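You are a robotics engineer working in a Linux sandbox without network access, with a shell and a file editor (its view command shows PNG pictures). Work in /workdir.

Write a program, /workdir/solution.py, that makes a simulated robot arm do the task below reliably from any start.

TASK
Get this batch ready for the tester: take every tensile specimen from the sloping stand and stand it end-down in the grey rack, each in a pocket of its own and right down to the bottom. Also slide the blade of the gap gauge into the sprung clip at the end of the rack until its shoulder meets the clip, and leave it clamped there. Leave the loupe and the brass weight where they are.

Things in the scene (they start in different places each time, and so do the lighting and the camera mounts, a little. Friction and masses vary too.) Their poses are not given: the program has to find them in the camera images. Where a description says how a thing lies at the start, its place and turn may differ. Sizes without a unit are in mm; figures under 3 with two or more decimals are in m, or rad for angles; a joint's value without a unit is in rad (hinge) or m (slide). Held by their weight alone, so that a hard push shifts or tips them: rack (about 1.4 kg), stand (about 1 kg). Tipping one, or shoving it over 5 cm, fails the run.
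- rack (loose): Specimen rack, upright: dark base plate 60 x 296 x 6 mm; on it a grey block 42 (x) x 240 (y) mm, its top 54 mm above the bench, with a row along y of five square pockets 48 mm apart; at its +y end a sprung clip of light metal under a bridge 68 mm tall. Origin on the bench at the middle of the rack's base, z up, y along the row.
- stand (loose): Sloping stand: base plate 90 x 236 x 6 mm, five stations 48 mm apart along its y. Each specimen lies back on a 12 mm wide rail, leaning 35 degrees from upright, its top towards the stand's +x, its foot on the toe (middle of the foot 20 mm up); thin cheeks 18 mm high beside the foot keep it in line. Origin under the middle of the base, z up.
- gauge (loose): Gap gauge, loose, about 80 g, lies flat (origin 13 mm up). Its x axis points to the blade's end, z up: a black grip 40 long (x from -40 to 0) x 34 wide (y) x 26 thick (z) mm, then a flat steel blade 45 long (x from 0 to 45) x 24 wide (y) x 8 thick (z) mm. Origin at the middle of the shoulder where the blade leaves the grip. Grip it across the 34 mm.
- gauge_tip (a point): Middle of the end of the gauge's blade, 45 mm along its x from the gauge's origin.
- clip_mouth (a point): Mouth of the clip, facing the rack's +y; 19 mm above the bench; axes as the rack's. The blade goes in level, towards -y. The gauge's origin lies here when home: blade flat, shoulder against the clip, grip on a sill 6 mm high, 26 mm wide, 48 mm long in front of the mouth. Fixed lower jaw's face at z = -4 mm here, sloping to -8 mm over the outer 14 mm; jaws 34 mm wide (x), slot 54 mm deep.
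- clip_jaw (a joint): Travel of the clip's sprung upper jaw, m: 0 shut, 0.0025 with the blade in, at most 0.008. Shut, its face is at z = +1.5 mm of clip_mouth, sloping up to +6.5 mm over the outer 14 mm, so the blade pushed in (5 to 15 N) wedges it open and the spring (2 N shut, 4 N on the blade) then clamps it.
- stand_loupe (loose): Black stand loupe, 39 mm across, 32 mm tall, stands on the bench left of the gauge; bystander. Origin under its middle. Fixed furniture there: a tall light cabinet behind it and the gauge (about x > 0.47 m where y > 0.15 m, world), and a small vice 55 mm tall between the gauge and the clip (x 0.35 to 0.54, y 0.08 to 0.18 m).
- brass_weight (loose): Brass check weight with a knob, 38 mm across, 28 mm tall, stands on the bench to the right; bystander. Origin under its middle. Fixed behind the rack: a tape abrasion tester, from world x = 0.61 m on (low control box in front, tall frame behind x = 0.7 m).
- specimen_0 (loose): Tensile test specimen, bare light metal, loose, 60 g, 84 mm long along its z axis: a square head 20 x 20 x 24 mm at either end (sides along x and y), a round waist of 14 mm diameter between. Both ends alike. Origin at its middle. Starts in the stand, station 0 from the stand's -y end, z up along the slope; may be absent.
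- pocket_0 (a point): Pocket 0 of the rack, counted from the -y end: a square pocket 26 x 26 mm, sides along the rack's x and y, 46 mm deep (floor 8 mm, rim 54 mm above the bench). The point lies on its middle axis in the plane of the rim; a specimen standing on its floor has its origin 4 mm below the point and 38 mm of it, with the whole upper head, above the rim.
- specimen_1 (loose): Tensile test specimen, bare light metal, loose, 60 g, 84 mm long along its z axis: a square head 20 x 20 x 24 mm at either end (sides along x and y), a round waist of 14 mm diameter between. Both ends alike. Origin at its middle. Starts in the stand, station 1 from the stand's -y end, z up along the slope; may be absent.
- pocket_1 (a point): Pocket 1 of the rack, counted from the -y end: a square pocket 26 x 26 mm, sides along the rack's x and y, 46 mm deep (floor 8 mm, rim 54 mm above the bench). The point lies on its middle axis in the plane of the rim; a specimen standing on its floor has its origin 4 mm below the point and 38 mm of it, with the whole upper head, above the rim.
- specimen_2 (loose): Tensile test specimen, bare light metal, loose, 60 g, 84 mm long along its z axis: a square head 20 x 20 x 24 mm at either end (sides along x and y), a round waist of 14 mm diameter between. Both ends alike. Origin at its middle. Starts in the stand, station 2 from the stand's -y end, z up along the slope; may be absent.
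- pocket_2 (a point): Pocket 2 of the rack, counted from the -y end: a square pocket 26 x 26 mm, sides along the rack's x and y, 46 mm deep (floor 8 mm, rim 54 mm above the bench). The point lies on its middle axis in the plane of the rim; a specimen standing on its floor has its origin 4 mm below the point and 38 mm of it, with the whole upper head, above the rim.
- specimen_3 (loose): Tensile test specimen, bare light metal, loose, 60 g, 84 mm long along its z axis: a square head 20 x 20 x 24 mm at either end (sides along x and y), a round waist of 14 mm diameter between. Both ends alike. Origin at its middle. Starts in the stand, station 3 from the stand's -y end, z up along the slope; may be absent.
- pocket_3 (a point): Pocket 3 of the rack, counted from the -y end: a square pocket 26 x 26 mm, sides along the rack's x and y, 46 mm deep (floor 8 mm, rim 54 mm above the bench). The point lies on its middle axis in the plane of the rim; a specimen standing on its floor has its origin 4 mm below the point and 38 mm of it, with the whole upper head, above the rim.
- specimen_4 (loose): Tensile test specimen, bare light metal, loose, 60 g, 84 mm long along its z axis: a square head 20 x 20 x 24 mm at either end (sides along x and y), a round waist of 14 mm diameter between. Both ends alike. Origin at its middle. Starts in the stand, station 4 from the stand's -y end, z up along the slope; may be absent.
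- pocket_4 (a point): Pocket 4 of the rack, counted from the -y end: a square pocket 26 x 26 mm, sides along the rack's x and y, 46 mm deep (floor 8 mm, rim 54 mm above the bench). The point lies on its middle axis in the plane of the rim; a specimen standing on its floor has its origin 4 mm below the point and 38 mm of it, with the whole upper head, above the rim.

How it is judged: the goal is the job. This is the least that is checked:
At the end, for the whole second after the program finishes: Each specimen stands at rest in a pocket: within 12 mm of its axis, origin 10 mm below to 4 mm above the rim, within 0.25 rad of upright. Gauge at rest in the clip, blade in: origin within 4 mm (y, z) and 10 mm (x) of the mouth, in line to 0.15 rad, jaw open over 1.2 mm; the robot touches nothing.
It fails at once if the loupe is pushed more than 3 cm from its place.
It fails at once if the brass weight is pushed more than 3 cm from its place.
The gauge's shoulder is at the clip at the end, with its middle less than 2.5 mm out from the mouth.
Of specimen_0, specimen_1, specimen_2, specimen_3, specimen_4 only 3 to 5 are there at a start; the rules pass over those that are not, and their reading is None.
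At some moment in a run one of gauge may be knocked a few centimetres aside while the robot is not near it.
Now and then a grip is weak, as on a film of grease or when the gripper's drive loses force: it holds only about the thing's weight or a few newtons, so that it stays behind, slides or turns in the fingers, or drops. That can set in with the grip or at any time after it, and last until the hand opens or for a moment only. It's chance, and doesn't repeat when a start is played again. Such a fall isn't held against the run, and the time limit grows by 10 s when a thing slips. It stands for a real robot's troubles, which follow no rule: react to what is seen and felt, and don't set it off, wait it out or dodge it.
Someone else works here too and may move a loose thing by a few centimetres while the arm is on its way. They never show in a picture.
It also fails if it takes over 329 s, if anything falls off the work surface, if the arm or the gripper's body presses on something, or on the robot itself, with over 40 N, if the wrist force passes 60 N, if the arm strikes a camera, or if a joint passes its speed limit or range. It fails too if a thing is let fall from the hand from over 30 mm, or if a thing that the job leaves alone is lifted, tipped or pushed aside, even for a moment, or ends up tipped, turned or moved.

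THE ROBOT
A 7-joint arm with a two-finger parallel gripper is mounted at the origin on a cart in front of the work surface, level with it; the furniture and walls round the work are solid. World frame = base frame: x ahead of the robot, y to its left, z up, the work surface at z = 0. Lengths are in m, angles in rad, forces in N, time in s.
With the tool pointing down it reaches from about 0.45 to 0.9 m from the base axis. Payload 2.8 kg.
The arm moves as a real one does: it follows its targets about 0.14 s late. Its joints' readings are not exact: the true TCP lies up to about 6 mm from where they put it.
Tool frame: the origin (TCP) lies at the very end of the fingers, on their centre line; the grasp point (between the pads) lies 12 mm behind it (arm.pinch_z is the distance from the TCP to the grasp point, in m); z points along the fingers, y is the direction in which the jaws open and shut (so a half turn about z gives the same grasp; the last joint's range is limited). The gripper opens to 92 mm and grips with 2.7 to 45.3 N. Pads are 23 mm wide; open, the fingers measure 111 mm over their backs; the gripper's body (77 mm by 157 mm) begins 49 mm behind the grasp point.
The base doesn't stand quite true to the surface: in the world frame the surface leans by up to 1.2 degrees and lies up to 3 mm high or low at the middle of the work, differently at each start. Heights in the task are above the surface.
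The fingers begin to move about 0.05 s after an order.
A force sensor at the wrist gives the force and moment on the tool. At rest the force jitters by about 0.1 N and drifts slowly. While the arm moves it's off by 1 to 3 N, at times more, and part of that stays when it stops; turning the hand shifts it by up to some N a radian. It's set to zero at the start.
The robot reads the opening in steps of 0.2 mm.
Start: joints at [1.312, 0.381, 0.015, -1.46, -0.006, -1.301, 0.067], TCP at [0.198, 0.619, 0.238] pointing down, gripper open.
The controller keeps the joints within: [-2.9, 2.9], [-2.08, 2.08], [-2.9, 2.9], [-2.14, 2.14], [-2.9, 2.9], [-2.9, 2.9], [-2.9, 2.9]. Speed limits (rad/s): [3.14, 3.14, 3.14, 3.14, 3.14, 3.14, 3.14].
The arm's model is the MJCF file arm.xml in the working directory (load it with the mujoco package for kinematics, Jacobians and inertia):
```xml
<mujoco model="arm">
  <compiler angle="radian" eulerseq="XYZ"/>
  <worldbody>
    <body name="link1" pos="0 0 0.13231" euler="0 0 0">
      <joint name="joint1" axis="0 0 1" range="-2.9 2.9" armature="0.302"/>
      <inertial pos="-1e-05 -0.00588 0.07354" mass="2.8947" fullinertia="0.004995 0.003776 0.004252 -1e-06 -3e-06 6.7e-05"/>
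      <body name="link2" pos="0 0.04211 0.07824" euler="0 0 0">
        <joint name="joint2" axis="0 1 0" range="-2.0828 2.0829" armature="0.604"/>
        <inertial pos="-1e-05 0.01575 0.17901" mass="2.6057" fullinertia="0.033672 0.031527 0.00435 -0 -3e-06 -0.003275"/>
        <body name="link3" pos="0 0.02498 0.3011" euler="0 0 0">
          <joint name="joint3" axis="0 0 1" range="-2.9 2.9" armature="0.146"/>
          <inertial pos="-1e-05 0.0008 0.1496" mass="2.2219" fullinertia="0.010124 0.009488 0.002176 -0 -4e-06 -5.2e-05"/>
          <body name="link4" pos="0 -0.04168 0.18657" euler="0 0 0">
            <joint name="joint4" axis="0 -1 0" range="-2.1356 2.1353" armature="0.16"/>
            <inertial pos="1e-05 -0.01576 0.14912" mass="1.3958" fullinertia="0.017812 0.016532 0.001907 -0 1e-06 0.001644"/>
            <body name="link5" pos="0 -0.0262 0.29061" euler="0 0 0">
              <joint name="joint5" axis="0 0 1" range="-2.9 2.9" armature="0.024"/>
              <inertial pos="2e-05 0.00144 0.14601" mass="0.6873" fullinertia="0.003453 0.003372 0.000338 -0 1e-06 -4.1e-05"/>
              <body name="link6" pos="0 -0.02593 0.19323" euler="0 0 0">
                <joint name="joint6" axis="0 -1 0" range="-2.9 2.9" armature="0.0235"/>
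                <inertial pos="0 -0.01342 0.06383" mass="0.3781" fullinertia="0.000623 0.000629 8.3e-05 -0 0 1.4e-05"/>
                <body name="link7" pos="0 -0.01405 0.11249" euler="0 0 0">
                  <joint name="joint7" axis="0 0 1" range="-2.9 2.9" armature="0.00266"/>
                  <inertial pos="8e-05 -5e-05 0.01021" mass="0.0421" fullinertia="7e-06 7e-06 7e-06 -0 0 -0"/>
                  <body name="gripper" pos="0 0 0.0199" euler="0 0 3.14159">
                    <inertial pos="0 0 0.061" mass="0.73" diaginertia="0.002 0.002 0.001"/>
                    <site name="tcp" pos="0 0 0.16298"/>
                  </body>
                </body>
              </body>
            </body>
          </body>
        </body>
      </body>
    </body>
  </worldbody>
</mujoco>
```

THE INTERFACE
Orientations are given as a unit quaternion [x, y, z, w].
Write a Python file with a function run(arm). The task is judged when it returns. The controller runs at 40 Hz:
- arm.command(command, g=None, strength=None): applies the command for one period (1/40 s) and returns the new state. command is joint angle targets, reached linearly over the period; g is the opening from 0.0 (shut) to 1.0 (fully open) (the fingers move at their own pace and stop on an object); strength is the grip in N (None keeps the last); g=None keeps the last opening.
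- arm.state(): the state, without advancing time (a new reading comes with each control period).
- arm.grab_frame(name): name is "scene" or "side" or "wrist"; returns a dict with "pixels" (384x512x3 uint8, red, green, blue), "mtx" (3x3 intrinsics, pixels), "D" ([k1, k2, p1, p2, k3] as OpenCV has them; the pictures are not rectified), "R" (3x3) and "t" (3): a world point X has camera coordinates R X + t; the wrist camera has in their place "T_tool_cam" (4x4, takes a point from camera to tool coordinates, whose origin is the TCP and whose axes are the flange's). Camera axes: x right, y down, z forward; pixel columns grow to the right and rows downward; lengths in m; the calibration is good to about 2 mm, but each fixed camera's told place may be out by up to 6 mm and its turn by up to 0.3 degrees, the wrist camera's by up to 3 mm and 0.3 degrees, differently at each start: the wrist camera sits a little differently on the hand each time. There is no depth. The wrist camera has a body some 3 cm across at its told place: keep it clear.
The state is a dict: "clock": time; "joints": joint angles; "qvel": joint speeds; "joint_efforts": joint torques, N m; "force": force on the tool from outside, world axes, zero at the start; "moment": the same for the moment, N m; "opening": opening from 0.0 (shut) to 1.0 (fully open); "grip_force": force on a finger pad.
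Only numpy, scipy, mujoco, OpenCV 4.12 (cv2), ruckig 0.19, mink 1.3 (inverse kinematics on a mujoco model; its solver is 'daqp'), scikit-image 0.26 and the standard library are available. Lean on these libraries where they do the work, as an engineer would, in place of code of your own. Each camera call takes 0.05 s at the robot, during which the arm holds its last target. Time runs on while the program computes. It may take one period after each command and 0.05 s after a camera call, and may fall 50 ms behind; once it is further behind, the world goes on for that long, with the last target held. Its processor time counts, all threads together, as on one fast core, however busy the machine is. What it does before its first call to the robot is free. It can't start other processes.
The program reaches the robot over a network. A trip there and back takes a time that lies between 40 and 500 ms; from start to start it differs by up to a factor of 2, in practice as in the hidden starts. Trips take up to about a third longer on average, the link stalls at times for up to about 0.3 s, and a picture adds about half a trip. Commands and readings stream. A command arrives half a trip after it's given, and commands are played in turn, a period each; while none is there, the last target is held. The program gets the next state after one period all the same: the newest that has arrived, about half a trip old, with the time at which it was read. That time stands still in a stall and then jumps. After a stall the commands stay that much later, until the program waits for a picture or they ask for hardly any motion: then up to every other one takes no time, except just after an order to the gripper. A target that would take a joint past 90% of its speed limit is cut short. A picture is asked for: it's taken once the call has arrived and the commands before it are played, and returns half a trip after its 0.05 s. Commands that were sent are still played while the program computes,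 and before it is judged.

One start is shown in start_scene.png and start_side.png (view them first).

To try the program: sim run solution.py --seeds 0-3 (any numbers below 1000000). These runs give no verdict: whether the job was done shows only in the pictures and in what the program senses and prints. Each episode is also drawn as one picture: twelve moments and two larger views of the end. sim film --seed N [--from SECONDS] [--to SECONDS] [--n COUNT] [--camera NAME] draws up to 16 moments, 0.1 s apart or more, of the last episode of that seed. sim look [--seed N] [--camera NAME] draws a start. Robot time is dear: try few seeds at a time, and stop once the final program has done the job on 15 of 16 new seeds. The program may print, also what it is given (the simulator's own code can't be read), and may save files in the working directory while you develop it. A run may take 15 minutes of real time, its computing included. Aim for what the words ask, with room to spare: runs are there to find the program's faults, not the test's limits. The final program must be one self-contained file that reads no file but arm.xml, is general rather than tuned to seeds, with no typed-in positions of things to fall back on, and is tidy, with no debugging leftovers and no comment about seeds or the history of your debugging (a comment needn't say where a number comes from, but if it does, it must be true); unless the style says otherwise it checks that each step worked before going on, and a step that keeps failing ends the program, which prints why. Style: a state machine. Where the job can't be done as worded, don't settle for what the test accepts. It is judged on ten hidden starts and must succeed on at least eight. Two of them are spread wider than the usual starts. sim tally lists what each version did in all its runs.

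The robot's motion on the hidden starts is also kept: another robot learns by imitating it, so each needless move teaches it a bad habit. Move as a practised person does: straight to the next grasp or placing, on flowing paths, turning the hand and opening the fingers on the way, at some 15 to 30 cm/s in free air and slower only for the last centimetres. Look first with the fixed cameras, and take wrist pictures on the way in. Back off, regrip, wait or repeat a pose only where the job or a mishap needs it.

```bash
cd /workdir; ls -la; cat arm.xml | head -5; sim --help; nproc; python -V
```

View /workdir/start_scene.png

View /workdir/start_side.png

```text
total 576
drwxr-xr-x  3 agent agent   4096 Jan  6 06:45 .
drwxr-xr-x 23 root  root    4096 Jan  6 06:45 ..
-rw-r--r--  1 agent agent   2398 Jan  1  1970 arm.xml
drwxr-xr-x  2 agent agent   4096 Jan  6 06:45 pics
-rw-r--r--  1 agent agent 270355 Jan  1  1970 start_scene.png
-rw-r--r--  1 agent agent 296501 Jan  1  1970 start_side.png
<mujoco model="arm">
  <compiler angle="radian" eulerseq="XYZ"/>
  <worldbody>
    <body name="link1" pos="0 0 0.13231" euler="0 0 0">
      <joint name="joint1" axis="0 0 1" range="-2.9 2.9" armature="0.302"/>
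usage: sim [-h] {run,look,film,tally} ...

positional arguments:
  {run,look,film,tally}

options:
  -h, --help            show this help message and exit
4
Python 3.13.15
```

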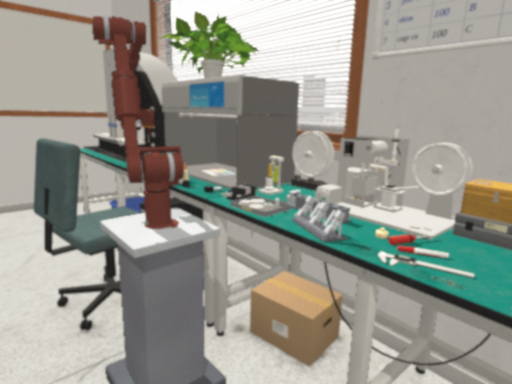

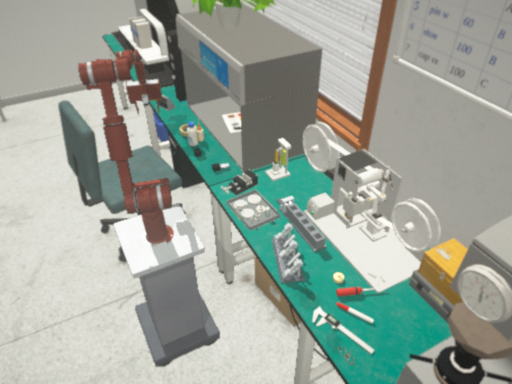

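```bash
cd /workdir; for c in run look film tally; do sim $c --help; done; ls pics; sim look --seed 0 --camera wrist; ls pics
```

```text
usage: sim run [-h] [--seeds SEEDS] [--film] program

positional arguments:
  program

options:
  -h, --help     show this help message and exit
  --seeds SEEDS
  --film
usage: sim look [-h] [--seed SEED] [--camera CAMERA]

options:
  -h, --help       show this help message and exit
  --seed SEED
  --camera CAMERA
usage: sim film [-h] [--seed SEED] [--from START] [--to STOP] [--n N]
                [--camera CAMERA]

options:
  -h, --help       show this help message and exit
  --seed SEED
  --from START
  --to STOP
  --n N
  --camera CAMERA
usage: sim tally [-h] [program]

positional arguments:
  program

options:
  -h, --help  show this help message and exit
picture: /workdir/pics/look_1.png
look_1.png
```

```bash
cd /workdir; mkdir -p dev/d; cat > dev/p0.py <<'E'
import numpy as np, pickle, time, os
def run(arm):
    s=arm.state(); print(s, arm.pinch_z, dir(arm))
    fr={n:arm.grab_frame(n) for n in ("scene","side","wrist")}
    print(arm.state()['clock'])
    for n in fr: print(n,{k:v for k,v in fr[n].items() if k!='pixels'})
    k=len([f for f in os.listdir('dev/d') if f.startswith('p0')])
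    pickle.dump((s,fr),open(f'dev/d/p0_{time.time():.3f}.pkl','wb'))
E
sim run dev/p0.py --seeds 0-1; ls dev/d pics
```

View /workdir/pics/look_1.png

```text
seed 0: ran (1.93 s)
  peaks (forces smoothed over 0.04 s; joint_speed as a share of its limit): {'wrist_N': 0.02, 'joint_speed': 0.0}
  printed:
    {'clock': 0.0, 'joints': array([ 1.31422808,  0.38090673,  0.01773089, -1.4599846 , -0.0030636 ,
           -1.30084045,  0.06828235]), 'qvel': array([-3.12657372e-04, -5.34157793e-04, -2.62397359e-04,  6.59733595e-04,
            5.18913750e-04,  3.12016976e-04, -1.63038582e-05]), 'joint_efforts': array([-5.87753666e-02, -2.53357413e+01, -1.04804452e+00,  1.19567734e+01,
           -5.52121215e-01, -2.96913817e-01,  1.92069302e-02]), 'force': array([0., 0., 0.]), 'moment': array([-0.00285347, -0.00184573, -0.00429207]), 'grip_force': 0.0, 'opening': 1.0002729853679841} 0.0115 ['Unreachable', '__class__', '__delattr__', '__dict__', '__dir__', '__doc__', '__eq__', '__format__', '__ge__', '__getattribute__', '__getstate__', '__gt__', '__hash__', '__init__', '__init_subclass__', '__le__', '__lt__', '__module__', '__ne__', '__new__', '__reduce__', '__reduce_ex__', '__repr__', '__setattr__', '__sizeof__', '__str__', '__subclasshook__', '__weakref__', 'command', 'grab_frame', 'pinch_z', 'state']
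    0.575
    scene {'mtx': array([[331.32563631,   0.        , 259.87602296],
           [  0.        , 331.32563631, 186.7642537 ],
           [  0.        ,   0.        ,   1.        ]]), 'D': array([0.00064548, 0.        , 0.        , 0.        , 0.        ]), 'R': array([[ 0.74573195, -0.66507195, -0.03953671],
           [-0.16792938, -0.13020626, -0.97716225],
           [ 0.64473528,  0.73534048, -0.20878409]]), 't': array([-0.36826655,  0.1347249 ,  1.16621644])}
    side {'mtx': array([[420.70180268,   0.        , 257.48727325],
           [  0.        , 420.70180268, 193.52108319],
           [  0.        ,   0.        ,   1.        ]]), 'D': array([-0.00693838,  0.        ,  0.        ,  0.        ,  0.        ]), 'R': array([[ 0.87658703, -0.4805937 , -0.02499745],
           [-0.32108227, -0.54537142, -0.77425848],
           [ 0.35847085,  0.68673118, -0.63237563]]), 't': array([-0.4183905 ,  0.17232354,  1.75026369])}
    wrist {'mtx': array([[315.2564568 ,   0.        , 252.39450317],
           [  0.        , 315.2564568 , 185.72301102],
           [  0.        ,   0.        ,   1.        ]]), 'D': array([-0.05761815,  0.        ,  0.        ,  0.        ,  0.        ]), 'T_tool_cam': array([[-9.00724203e-04, -9.65593286e-01, -2.60055367e-01,
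             6.79890874e-02],
           [ 9.99999587e-01, -8.38946236e-04, -3.48552615e-04,
            -1.98238514e-02],
           [ 1.18387594e-04, -2.60055574e-01,  9.65593644e-01,
            -1.43306431e-01],
           [ 0.00000000e+00,  0.00000000e+00,  0.00000000e+00,
             1.00000000e+00]])}
seed 1: ran (1.93 s)
  peaks (forces smoothed over 0.04 s; joint_speed as a share of its limit): {'wrist_N': 0.23, 'joint_speed': 0.0}
  printed:
    {'clock': 0.0, 'joints': array([ 1.31436085,  0.38370123,  0.01770308, -1.46000141, -0.00321428,
           -1.2982889 ,  0.06861077]), 'qvel': array([ 0.00385151,  0.00039578,  0.00116197,  0.00161895, -0.0005027 ,
            0.000615  , -0.00065479]), 'joint_efforts': array([-5.94838549e-01, -2.09321198e+01, -1.25214176e+00,  1.20389126e+01,
           -5.06324486e-01, -1.56860451e-01,  1.17402668e-02]), 'force': array([0., 0., 0.]), 'moment': array([ 0.00423546, -0.00969053,  0.00286704]), 'grip_force': 0.0, 'opening': 1.0002729853679841} 0.0115 ['Unreachable', '__class__', '__delattr__', '__dict__', '__dir__', '__doc__', '__eq__', '__format__', '__ge__', '__getattribute__', '__getstate__', '__gt__', '__hash__', '__init__', '__init_subclass__', '__le__', '__lt__', '__module__', '__ne__', '__new__', '__reduce__', '__reduce_ex__', '__repr__', '__setattr__', '__sizeof__', '__str__', '__subclasshook__', '__weakref__', 'command', 'grab_frame', 'pinch_z', 'state']
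    0.5833
    scene {'mtx': array([[331.32563631,   0.        , 259.87602296],
           [  0.        , 331.32563631, 186.7642537 ],
           [  0.        ,   0.        ,   1.        ]]), 'D': array([0.00064548, 0.        , 0.        , 0.        , 0.        ]), 'R': array([[ 0.74688454, -0.66477972, -0.01521238],
           [-0.16488545, -0.1629901 , -0.97275229],
           [ 0.64418652,  0.72904194, -0.23134729]]), 't': array([-0.37725754,  0.13284359,  1.14250043])}
    side {'mtx': array([[420.70180268,   0.        , 257.48727325],
           [  0.        , 420.70180268, 193.52108319],
           [  0.        ,   0.        ,   1.        ]]), 'D': array([-0.00693838,  0.        ,  0.        ,  0.        ,  0.        ]), 'R': array([[ 0.88231801, -0.47011327, -0.0225487 ],
           [-0.32745909, -0.5787588 , -0.74686598],
           [ 0.33806135,  0.66635708, -0.66459218]]), 't': array([-0.4296953 ,  0.15234556,  1.76342621])}
    wrist {'mtx': array([[315.2564568 ,   0.        , 252.39450317],
           [  0.        , 315.2564568 , 185.72301102],
           [  0.        ,   0.        ,   1.        ]]), 'D': array([-0.05761815,  0.        ,  0.        ,  0.        ,  0.        ]), 'T_tool_cam': array([[-9.00724203e-04, -9.65593286e-01, -2.60055367e-01,
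             6.79889823e-02],
           [ 9.99999587e-01, -8.38946236e-04, -3.48552615e-04,
            -1.98228565e-02],
           [ 1.18387594e-04, -2.60055574e-01,  9.65593644e-01,
            -1.43306164e-01],
           [ 0.00000000e+00,  0.00000000e+00,  0.00000000e+00,
             1.00000000e+00]])}
2 run
dev/d:
p0_1799217958.547.pkl
p0_1799217959.056.pkl

pics:
look_1.png
```

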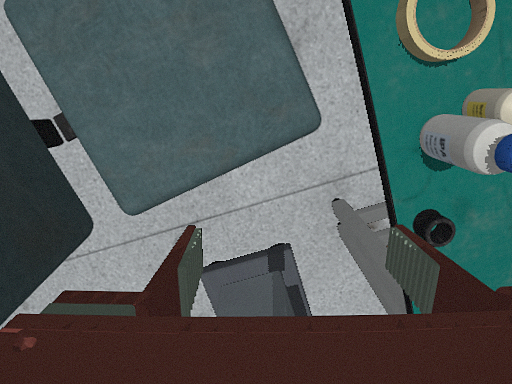

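```bash
cd /workdir; cat > dev/v0.py <<'E'
import numpy as np,pickle,glob,cv2
rows=[]
for f in sorted(glob.glob('dev/d/p0*')):
    s,fr=pickle.load(open(f,'rb'))
    row=[]
    for n in('scene','side'):
        c=fr[n]; print(-c['R'].T@c['t'])
        xs=np.arange(0.8,0.2,-0.0015); ys=np.arange(0.6,-0.5,-0.0015)
        X,Y=np.meshgrid(xs,ys,indexing='ij'); P=np.stack([X,Y,0*X],-1).reshape(-1,3)
        uv=cv2.projectPoints(P,cv2.Rodrigues(c['R'])[0],c['t'],c['mtx'],c['D'])[0].reshape(*X.shape,2).astype('f4')
        im=cv2.remap(c['pixels'],uv,None,cv2.INTER_CUBIC)
        for x in np.arange(.3,.8,.1):
            for y in np.arange(-.4,.6,.1): cv2.circle(im,(int((.6-y)/.0015),int((.8-x)/.0015)),2,(255,0,255) if abs(y)>.01 else (255,255,0),-1)
        row.append(im)
    rows.append(np.hstack(row))
cv2.imwrite('dev/o.png',np.vstack(rows)[...,::-1])
cv2.imwrite('dev/o2.png',cv2.resize(fr['side']['pixels'][110:320,170:400,::-1],None,fx=5,fy=5,interpolation=cv2.INTER_CUBIC))
E
python dev/v0.py
```

View /workdir/dev/o.png

View /workdir/dev/o2.png

```text
[-0.45464848 -1.08494789  0.36057548]
[-0.20533279 -1.30905615  1.22978837]
[-0.43231159 -1.0620717   0.3877993 ]
[-0.16713141 -1.28890567  1.27605191]
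```

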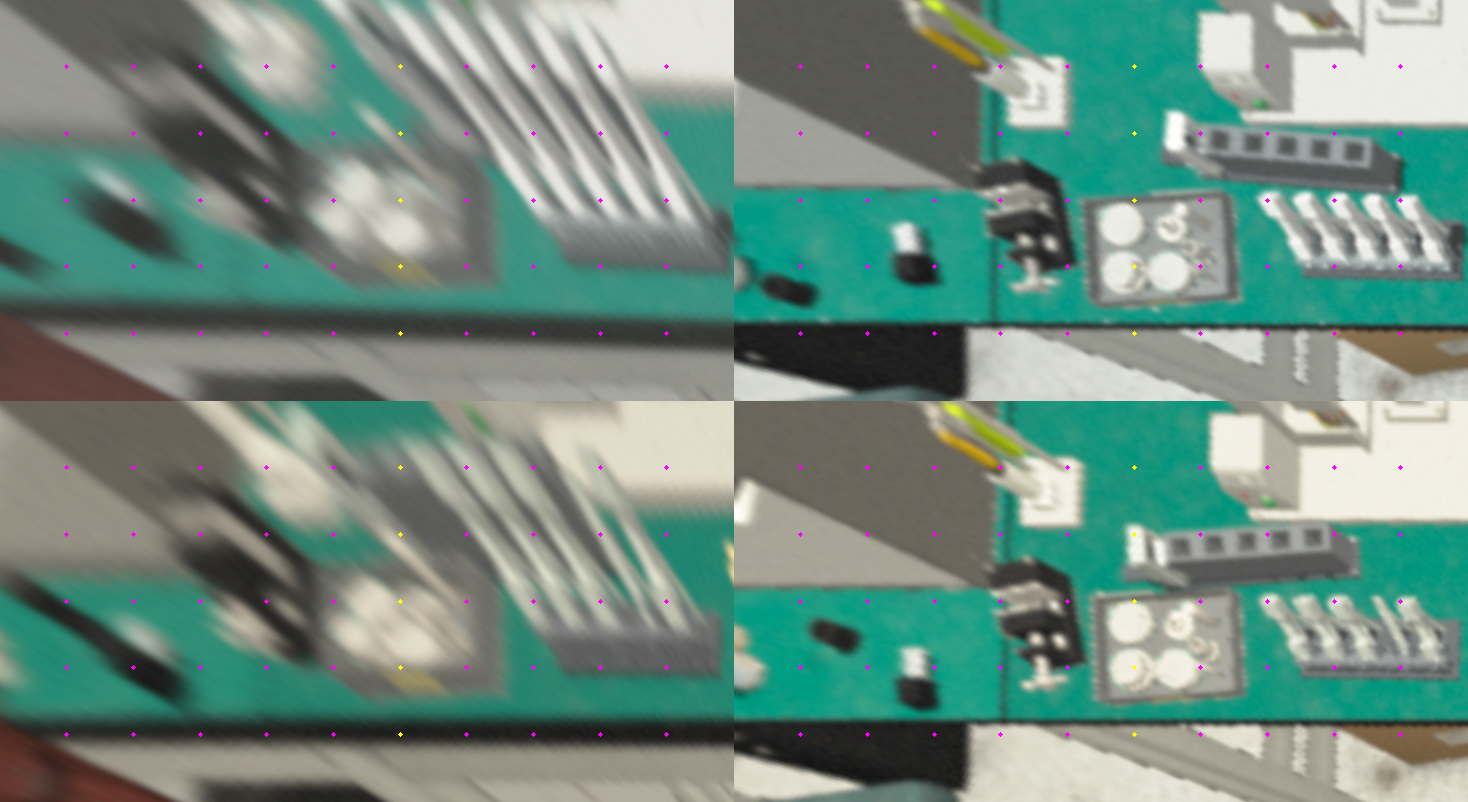

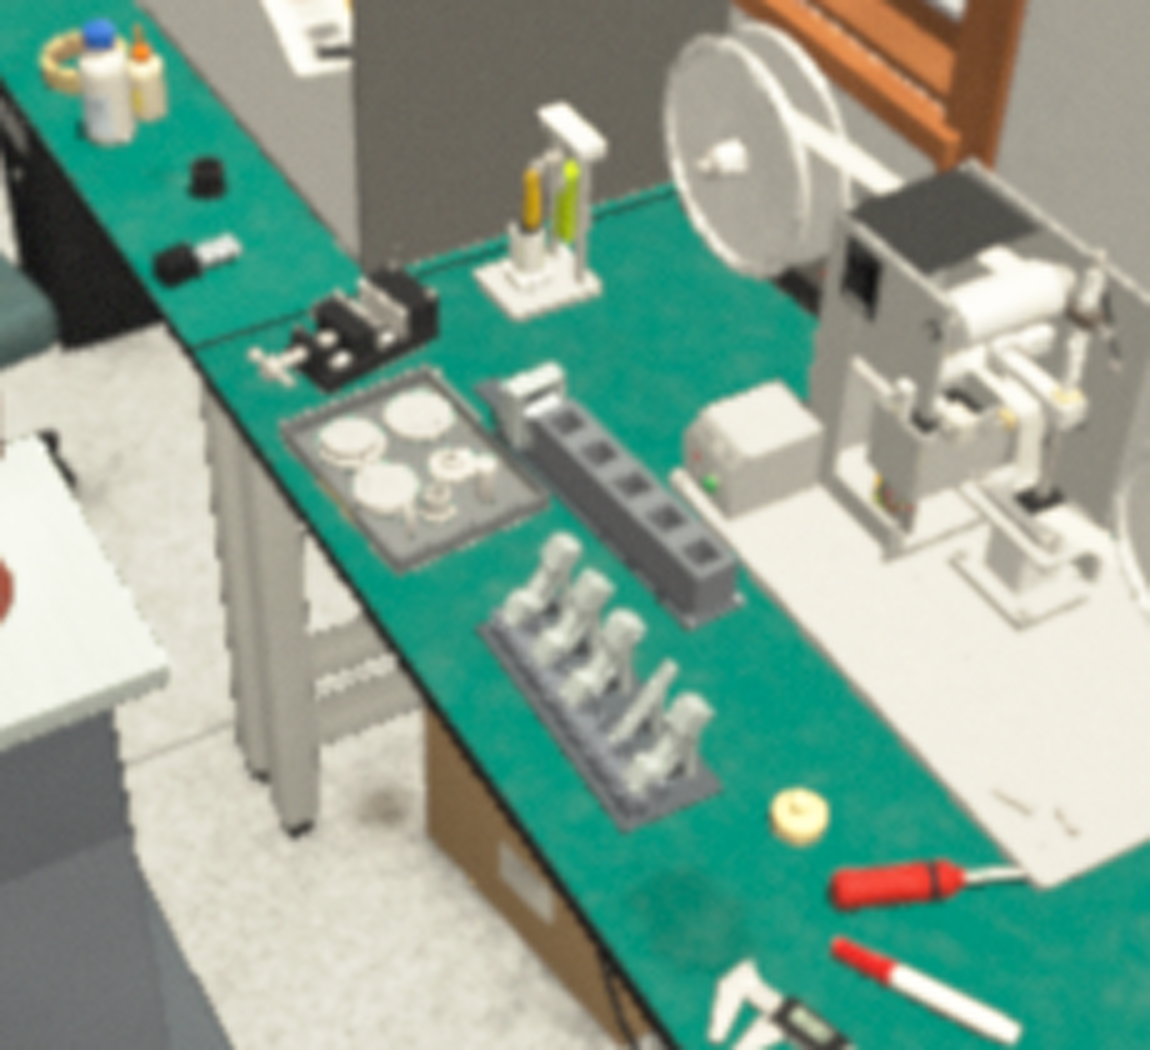

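```bash
cd /workdir; cat > dev/p1.py <<'E'
import numpy as np, pickle, time, os, mujoco, mink
from scipy.spatial.transform import Rotation as Ro, Slerp
m=mujoco.MjModel.from_xml_path('arm.xml'); cfg=mink.Configuration(m)
ft=mink.FrameTask('tcp','site',1.0,0.5,lm_damping=1e-3); pt=mink.PostureTask(m,cost=np.array([0,0,1e-2,0,0,0,0]));pt.set_target(np.zeros(7))
lim=[mink.ConfigurationLimit(m)]
def fk(q):
    cfg.update(q); return cfg.get_transform_frame_to_world('tcp','site').as_matrix()
def ik(T,q):
    cfg.update(q); ft.set_target(mink.SE3.from_matrix(T))
    for i in range(3): cfg.integrate_inplace(mink.solve_ik(cfg,[ft,pt],1.,'daqp',1e-6,limits=lim),1.)
    return cfg.q.copy()
def pose(p,yaw,tilt=0):
    T=np.eye(4);T[:3,3]=p;T[:3,:3]=Ro.from_euler('ZY',[yaw,tilt]).as_matrix()@np.diag([1,-1,-1.]);return T
def run(arm):
    q=arm.state()['joints'].copy(); log=[]; shots=[]
    print(fk(q).round(3))
    for n in('scene','side','wrist'): shots.append((n,arm.grab_frame(n),arm.state()))
    def go(T,dur,g=None):
        nonlocal q
        T0=fk(q); sl=Slerp([0,1],Ro.from_matrix([T0[:3,:3],T[:3,:3]])); N=int(dur*40)
        for i in range(1,N+21):
            u=min(i/N,1); s=u**3*(10-15*u+6*u*u); X=np.eye(4);X[:3,:3]=sl(min(s,1)).as_matrix();X[:3,3]=T0[:3,3]*(1-s)+s*T[:3,3]
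            q=ik(X,q); log.append((q,arm.command(q,g)))
        shots.append(('wrist',arm.grab_frame('wrist'),arm.state())); print(q.round(2),((fk(arm.state()['joints'])-T)[:3,3]*1e3).round(2),arm.state()['force'].round(1),arm.state()['opening'])
    go(pose([.37,.34,.16],0),2.2)
    go(pose([.37,.33,.08],0),1.,.6)
    go(pose([.39,.2,.2],-.7),1.5,.4)
    go(pose([.54,.03,.10],-1.57),1.8,.37)
    go(pose([.54,-.18,.18],0),1.8,.22)
    go(pose([.47,-.36,.19],0,.2),1.5,0)
    go(pose([.49,-.36,.15],0,.61),1.5,.37)
    shots.append(('side',arm.grab_frame('side'),arm.state()))
    shots.append(('scene',arm.grab_frame('scene'),arm.state()))
    pickle.dump((shots,log),open(f'dev/d/p1_{time.time():.3f}.pkl','wb'))
E
sim run dev/p1.py --seeds 0-2; ls pics
cat > dev/v1.py <<'E'
import numpy as np,pickle,glob,cv2
for i,f in enumerate(sorted(glob.glob('dev/d/p1*'))):
    sh,log=pickle.load(open(f,'rb'))
    im=[s[1]['pixels'] for s in sh[3:]]
    cv2.imwrite(f'dev/s{i}.png',np.vstack([np.hstack(im[k:k+3]) for k in(0,3,6)])[...,::-1])
E
python dev/v1.py
```

View /workdir/dev/s1.png

```text
seed 0: ran (18.72 s)
  peaks (forces smoothed over 0.04 s; joint_speed as a share of its limit): {'wrist_N': 0.98, 'joint_speed': 0.64}
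  printed:
    [[ 0.303  0.953 -0.004  0.195]
     [ 0.953 -0.303  0.001  0.62 ]
     [-0.    -0.004 -1.     0.238]
     [ 0.     0.     0.     1.   ]]
    [ 0.82  0.16  0.   -1.92  0.   -1.06  0.82] [-0.8   0.88  0.01] [ 6.3 -6.5 -0.3] 1.0002729853679841
    [ 0.81  0.25  0.   -2.01  0.   -0.88  0.81] [0.05 0.03 0.06] [ 6.3 -6.7  0.1] 0.6001637912207906
    [ 0.57 -0.01  0.   -2.01  0.   -1.14  1.27] [-0.65  1.55 -0.09] [  5.2 -11.8  -0. ] 0.40010919414719376
    [ 0.13  0.3   0.   -1.89  0.   -0.95  1.7 ] [-0.07  0.44  0.02] [ -0.5 -15.3   0.1] 0.3699934483511684
    [-0.25  0.27  0.   -1.74 -0.   -1.13 -0.25] [ 0.28  0.92 -0.01] [ 6.1 -6.   0.3] 0.21941471937104173
    [-0.53  0.4   0.   -1.56 -0.1  -1.35 -0.5 ] [0.45 0.67 0.1 ] [ 6.  -6.7 -1.5] 0.004302249399432191
    [-0.45  0.68 -0.   -1.33 -0.25 -1.69 -0.41] [-0.04 -0.09  0.1 ] [ 4.5 -6.7 -4.1] 0.3699934483511684
seed 1: ran (18.71 s)
  peaks (forces smoothed over 0.04 s; joint_speed as a share of its limit): {'wrist_N': 0.96, 'joint_speed': 0.64}
  printed:
    [[ 0.303  0.953 -0.004  0.195]
     [ 0.953 -0.303  0.001  0.621]
     [-0.001 -0.003 -1.     0.236]
     [ 0.     0.     0.     1.   ]]
    [ 0.82  0.16  0.   -1.92  0.   -1.06  0.82] [-0.24  0.36  0.06] [-6.2  0.  -0.1] 1.0002729853679841
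    [ 0.81  0.25  0.   -2.01  0.   -0.88  0.81] [-0.02  0.11  0.05] [-6.3  0.2  0.2] 0.6001637912207906
    [ 0.57 -0.01  0.   -2.01  0.   -1.14  1.27] [-0.71  1.42 -0.14] [-8.3  2.9  0.2] 0.40010919414719376
    [ 0.13  0.3  -0.   -1.89  0.   -0.95  1.7 ] [-0.37  1.31  0.06] [-7.6  7.4 -0.1] 0.3699934483511684
    [-0.25  0.27  0.   -1.74 -0.   -1.13 -0.25] [ 0.01 -0.15 -0.02] [-6.3  0.1  0.3] 0.21941471937104173
    [-0.53  0.4   0.   -1.56 -0.1  -1.35 -0.5 ] [0.14 0.2  0.02] [-5.4  0.1  0.5] 0.004302249399432191
    [-0.45  0.68  0.   -1.33 -0.25 -1.69 -0.41] [0.05 0.02 0.09] [-3.6 -0.1  1.2] 0.3699934483511684
seed 2: ran (19.67 s)
  peaks (forces smoothed over 0.04 s; joint_speed as a share of its limit): {'wrist_N': 0.94, 'joint_speed': 0.63}; upsets: ['rack was moved 19 mm at 14.0 s']
  printed:
    [[ 0.306  0.952 -0.004  0.197]
     [ 0.952 -0.306  0.001  0.62 ]
     [-0.    -0.004 -1.     0.236]
     [ 0.     0.     0.     1.   ]]
    [ 0.82  0.16  0.   -1.92  0.   -1.06  0.82] [-1.02  1.11  0.01] [-1.9 -1.   0.3] 1.0002729853679841
    [ 0.81  0.25 -0.   -2.01  0.   -0.88  0.81] [0.03 0.05 0.05] [-2.  -1.1  0.2] 0.6001637912207906
    [ 0.57 -0.01  0.   -2.01  0.   -1.14  1.27] [-0.6   1.41 -0.08] [-3.3 -0.5  0. ] 0.40010919414719376
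    [ 0.13  0.3  -0.   -1.89  0.   -0.95  1.7 ] [-0.05 -0.1   0.05] [-3.4  1.1 -0.2] 0.3699934483511684
    [-0.25  0.27 -0.   -1.74 -0.   -1.13 -0.25] [ 0.34  0.84 -0.03] [-1.8 -1.5  0.1] 0.21941471937104173
    [-0.53  0.4  -0.   -1.56 -0.1  -1.35 -0.5 ] [0.22 0.39 0.02] [-1.8 -1.1  0.3] 0.004302249399432191
    [-0.45  0.68 -0.   -1.33 -0.25 -1.69 -0.41] [0.13 0.13 0.02] [-1.5 -1.1  0. ] 0.3699934483511684
seed 0 drawn, picture: /workdir/pics/film_5_0.png
seed 1 drawn, picture: /workdir/pics/film_5_1.png
seed 2 drawn, picture: /workdir/pics/film_5_2.png
3 run
film_5_0.png
film_5_1.png
film_5_2.png
look_1.png
```

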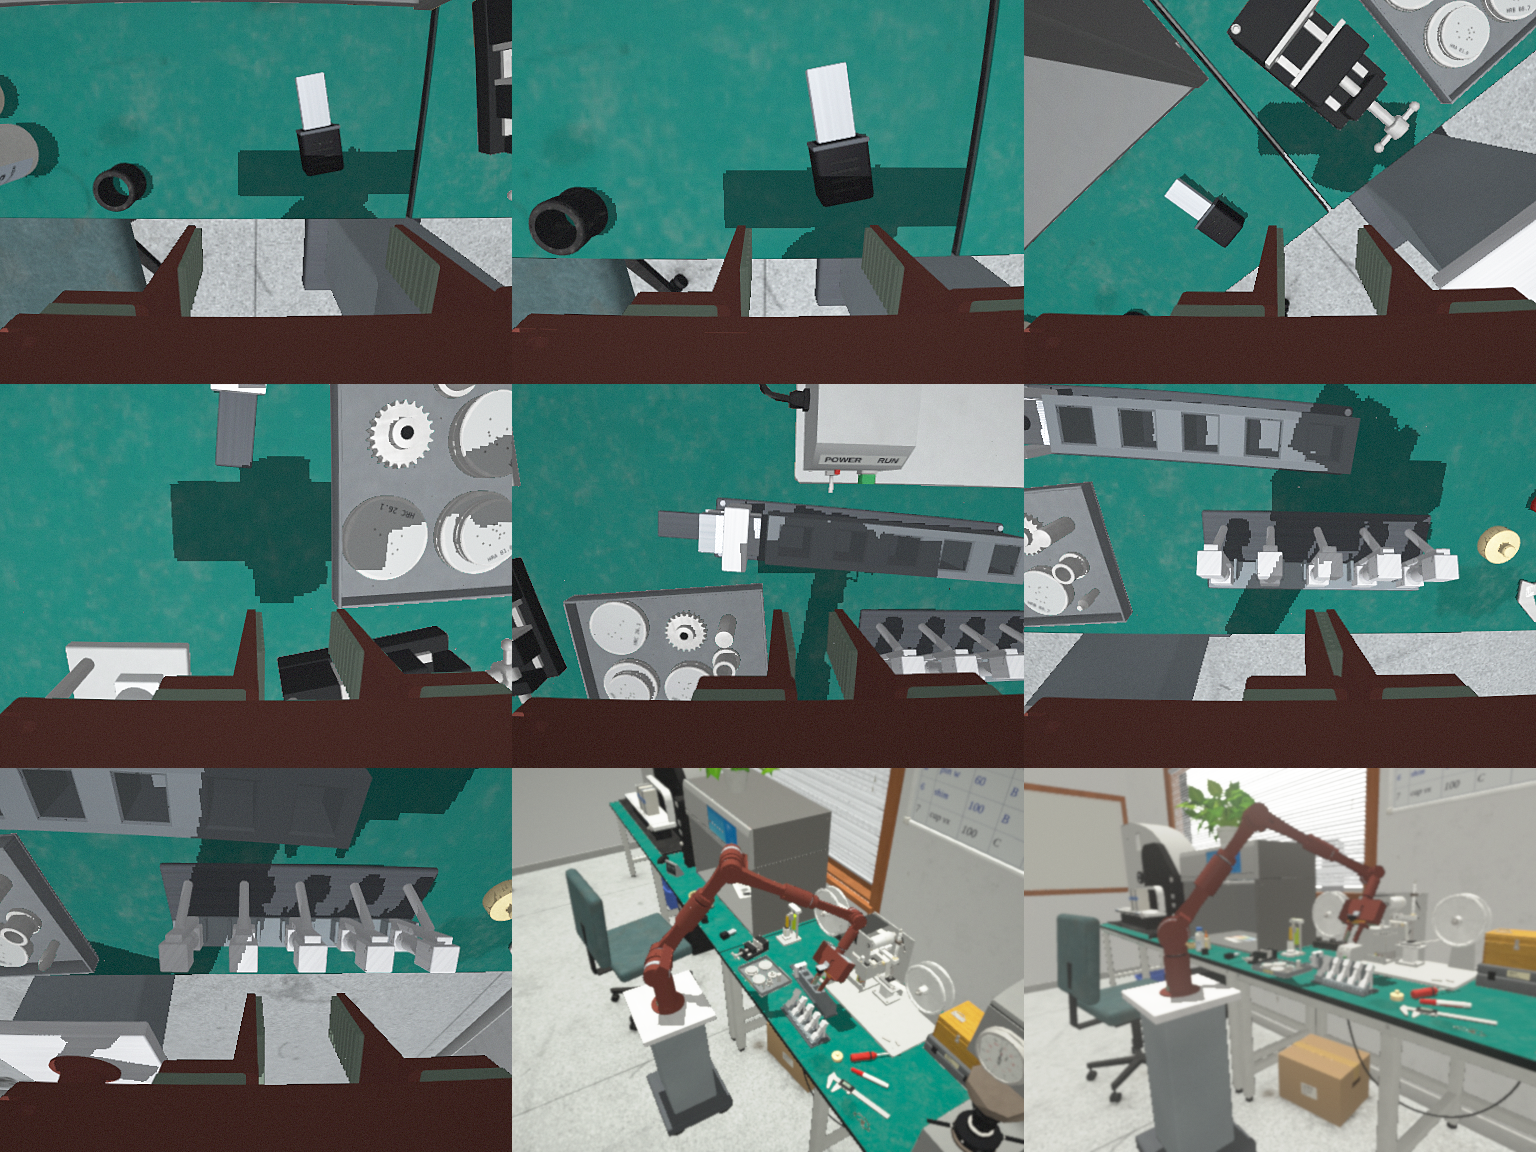

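```bash
cd /workdir; cat > dev/v2.py <<'E'
import numpy as np,pickle,glob,cv2
D=[pickle.load(open(f,'rb'))[0] for f in sorted(glob.glob('dev/d/p1*'))]
def z(i,k,x,y,w,h,s): return cv2.resize(D[i][k][1]['pixels'][y:y+h,x:x+w,::-1],None,fx=s,fy=s,interpolation=cv2.INTER_CUBIC)
cv2.imwrite('dev/o.png',np.vstack([z(i,7,112,90,400,130,4) for i in range(3)]))
cv2.imwrite('dev/o2.png',np.vstack([z(i,9,112,70,400,140,4) for i in range(3)]))
E
python dev/v2.py
```

View /workdir/dev/o.png

View /workdir/dev/o2.png

View /workdir/pics/film_5_2.png

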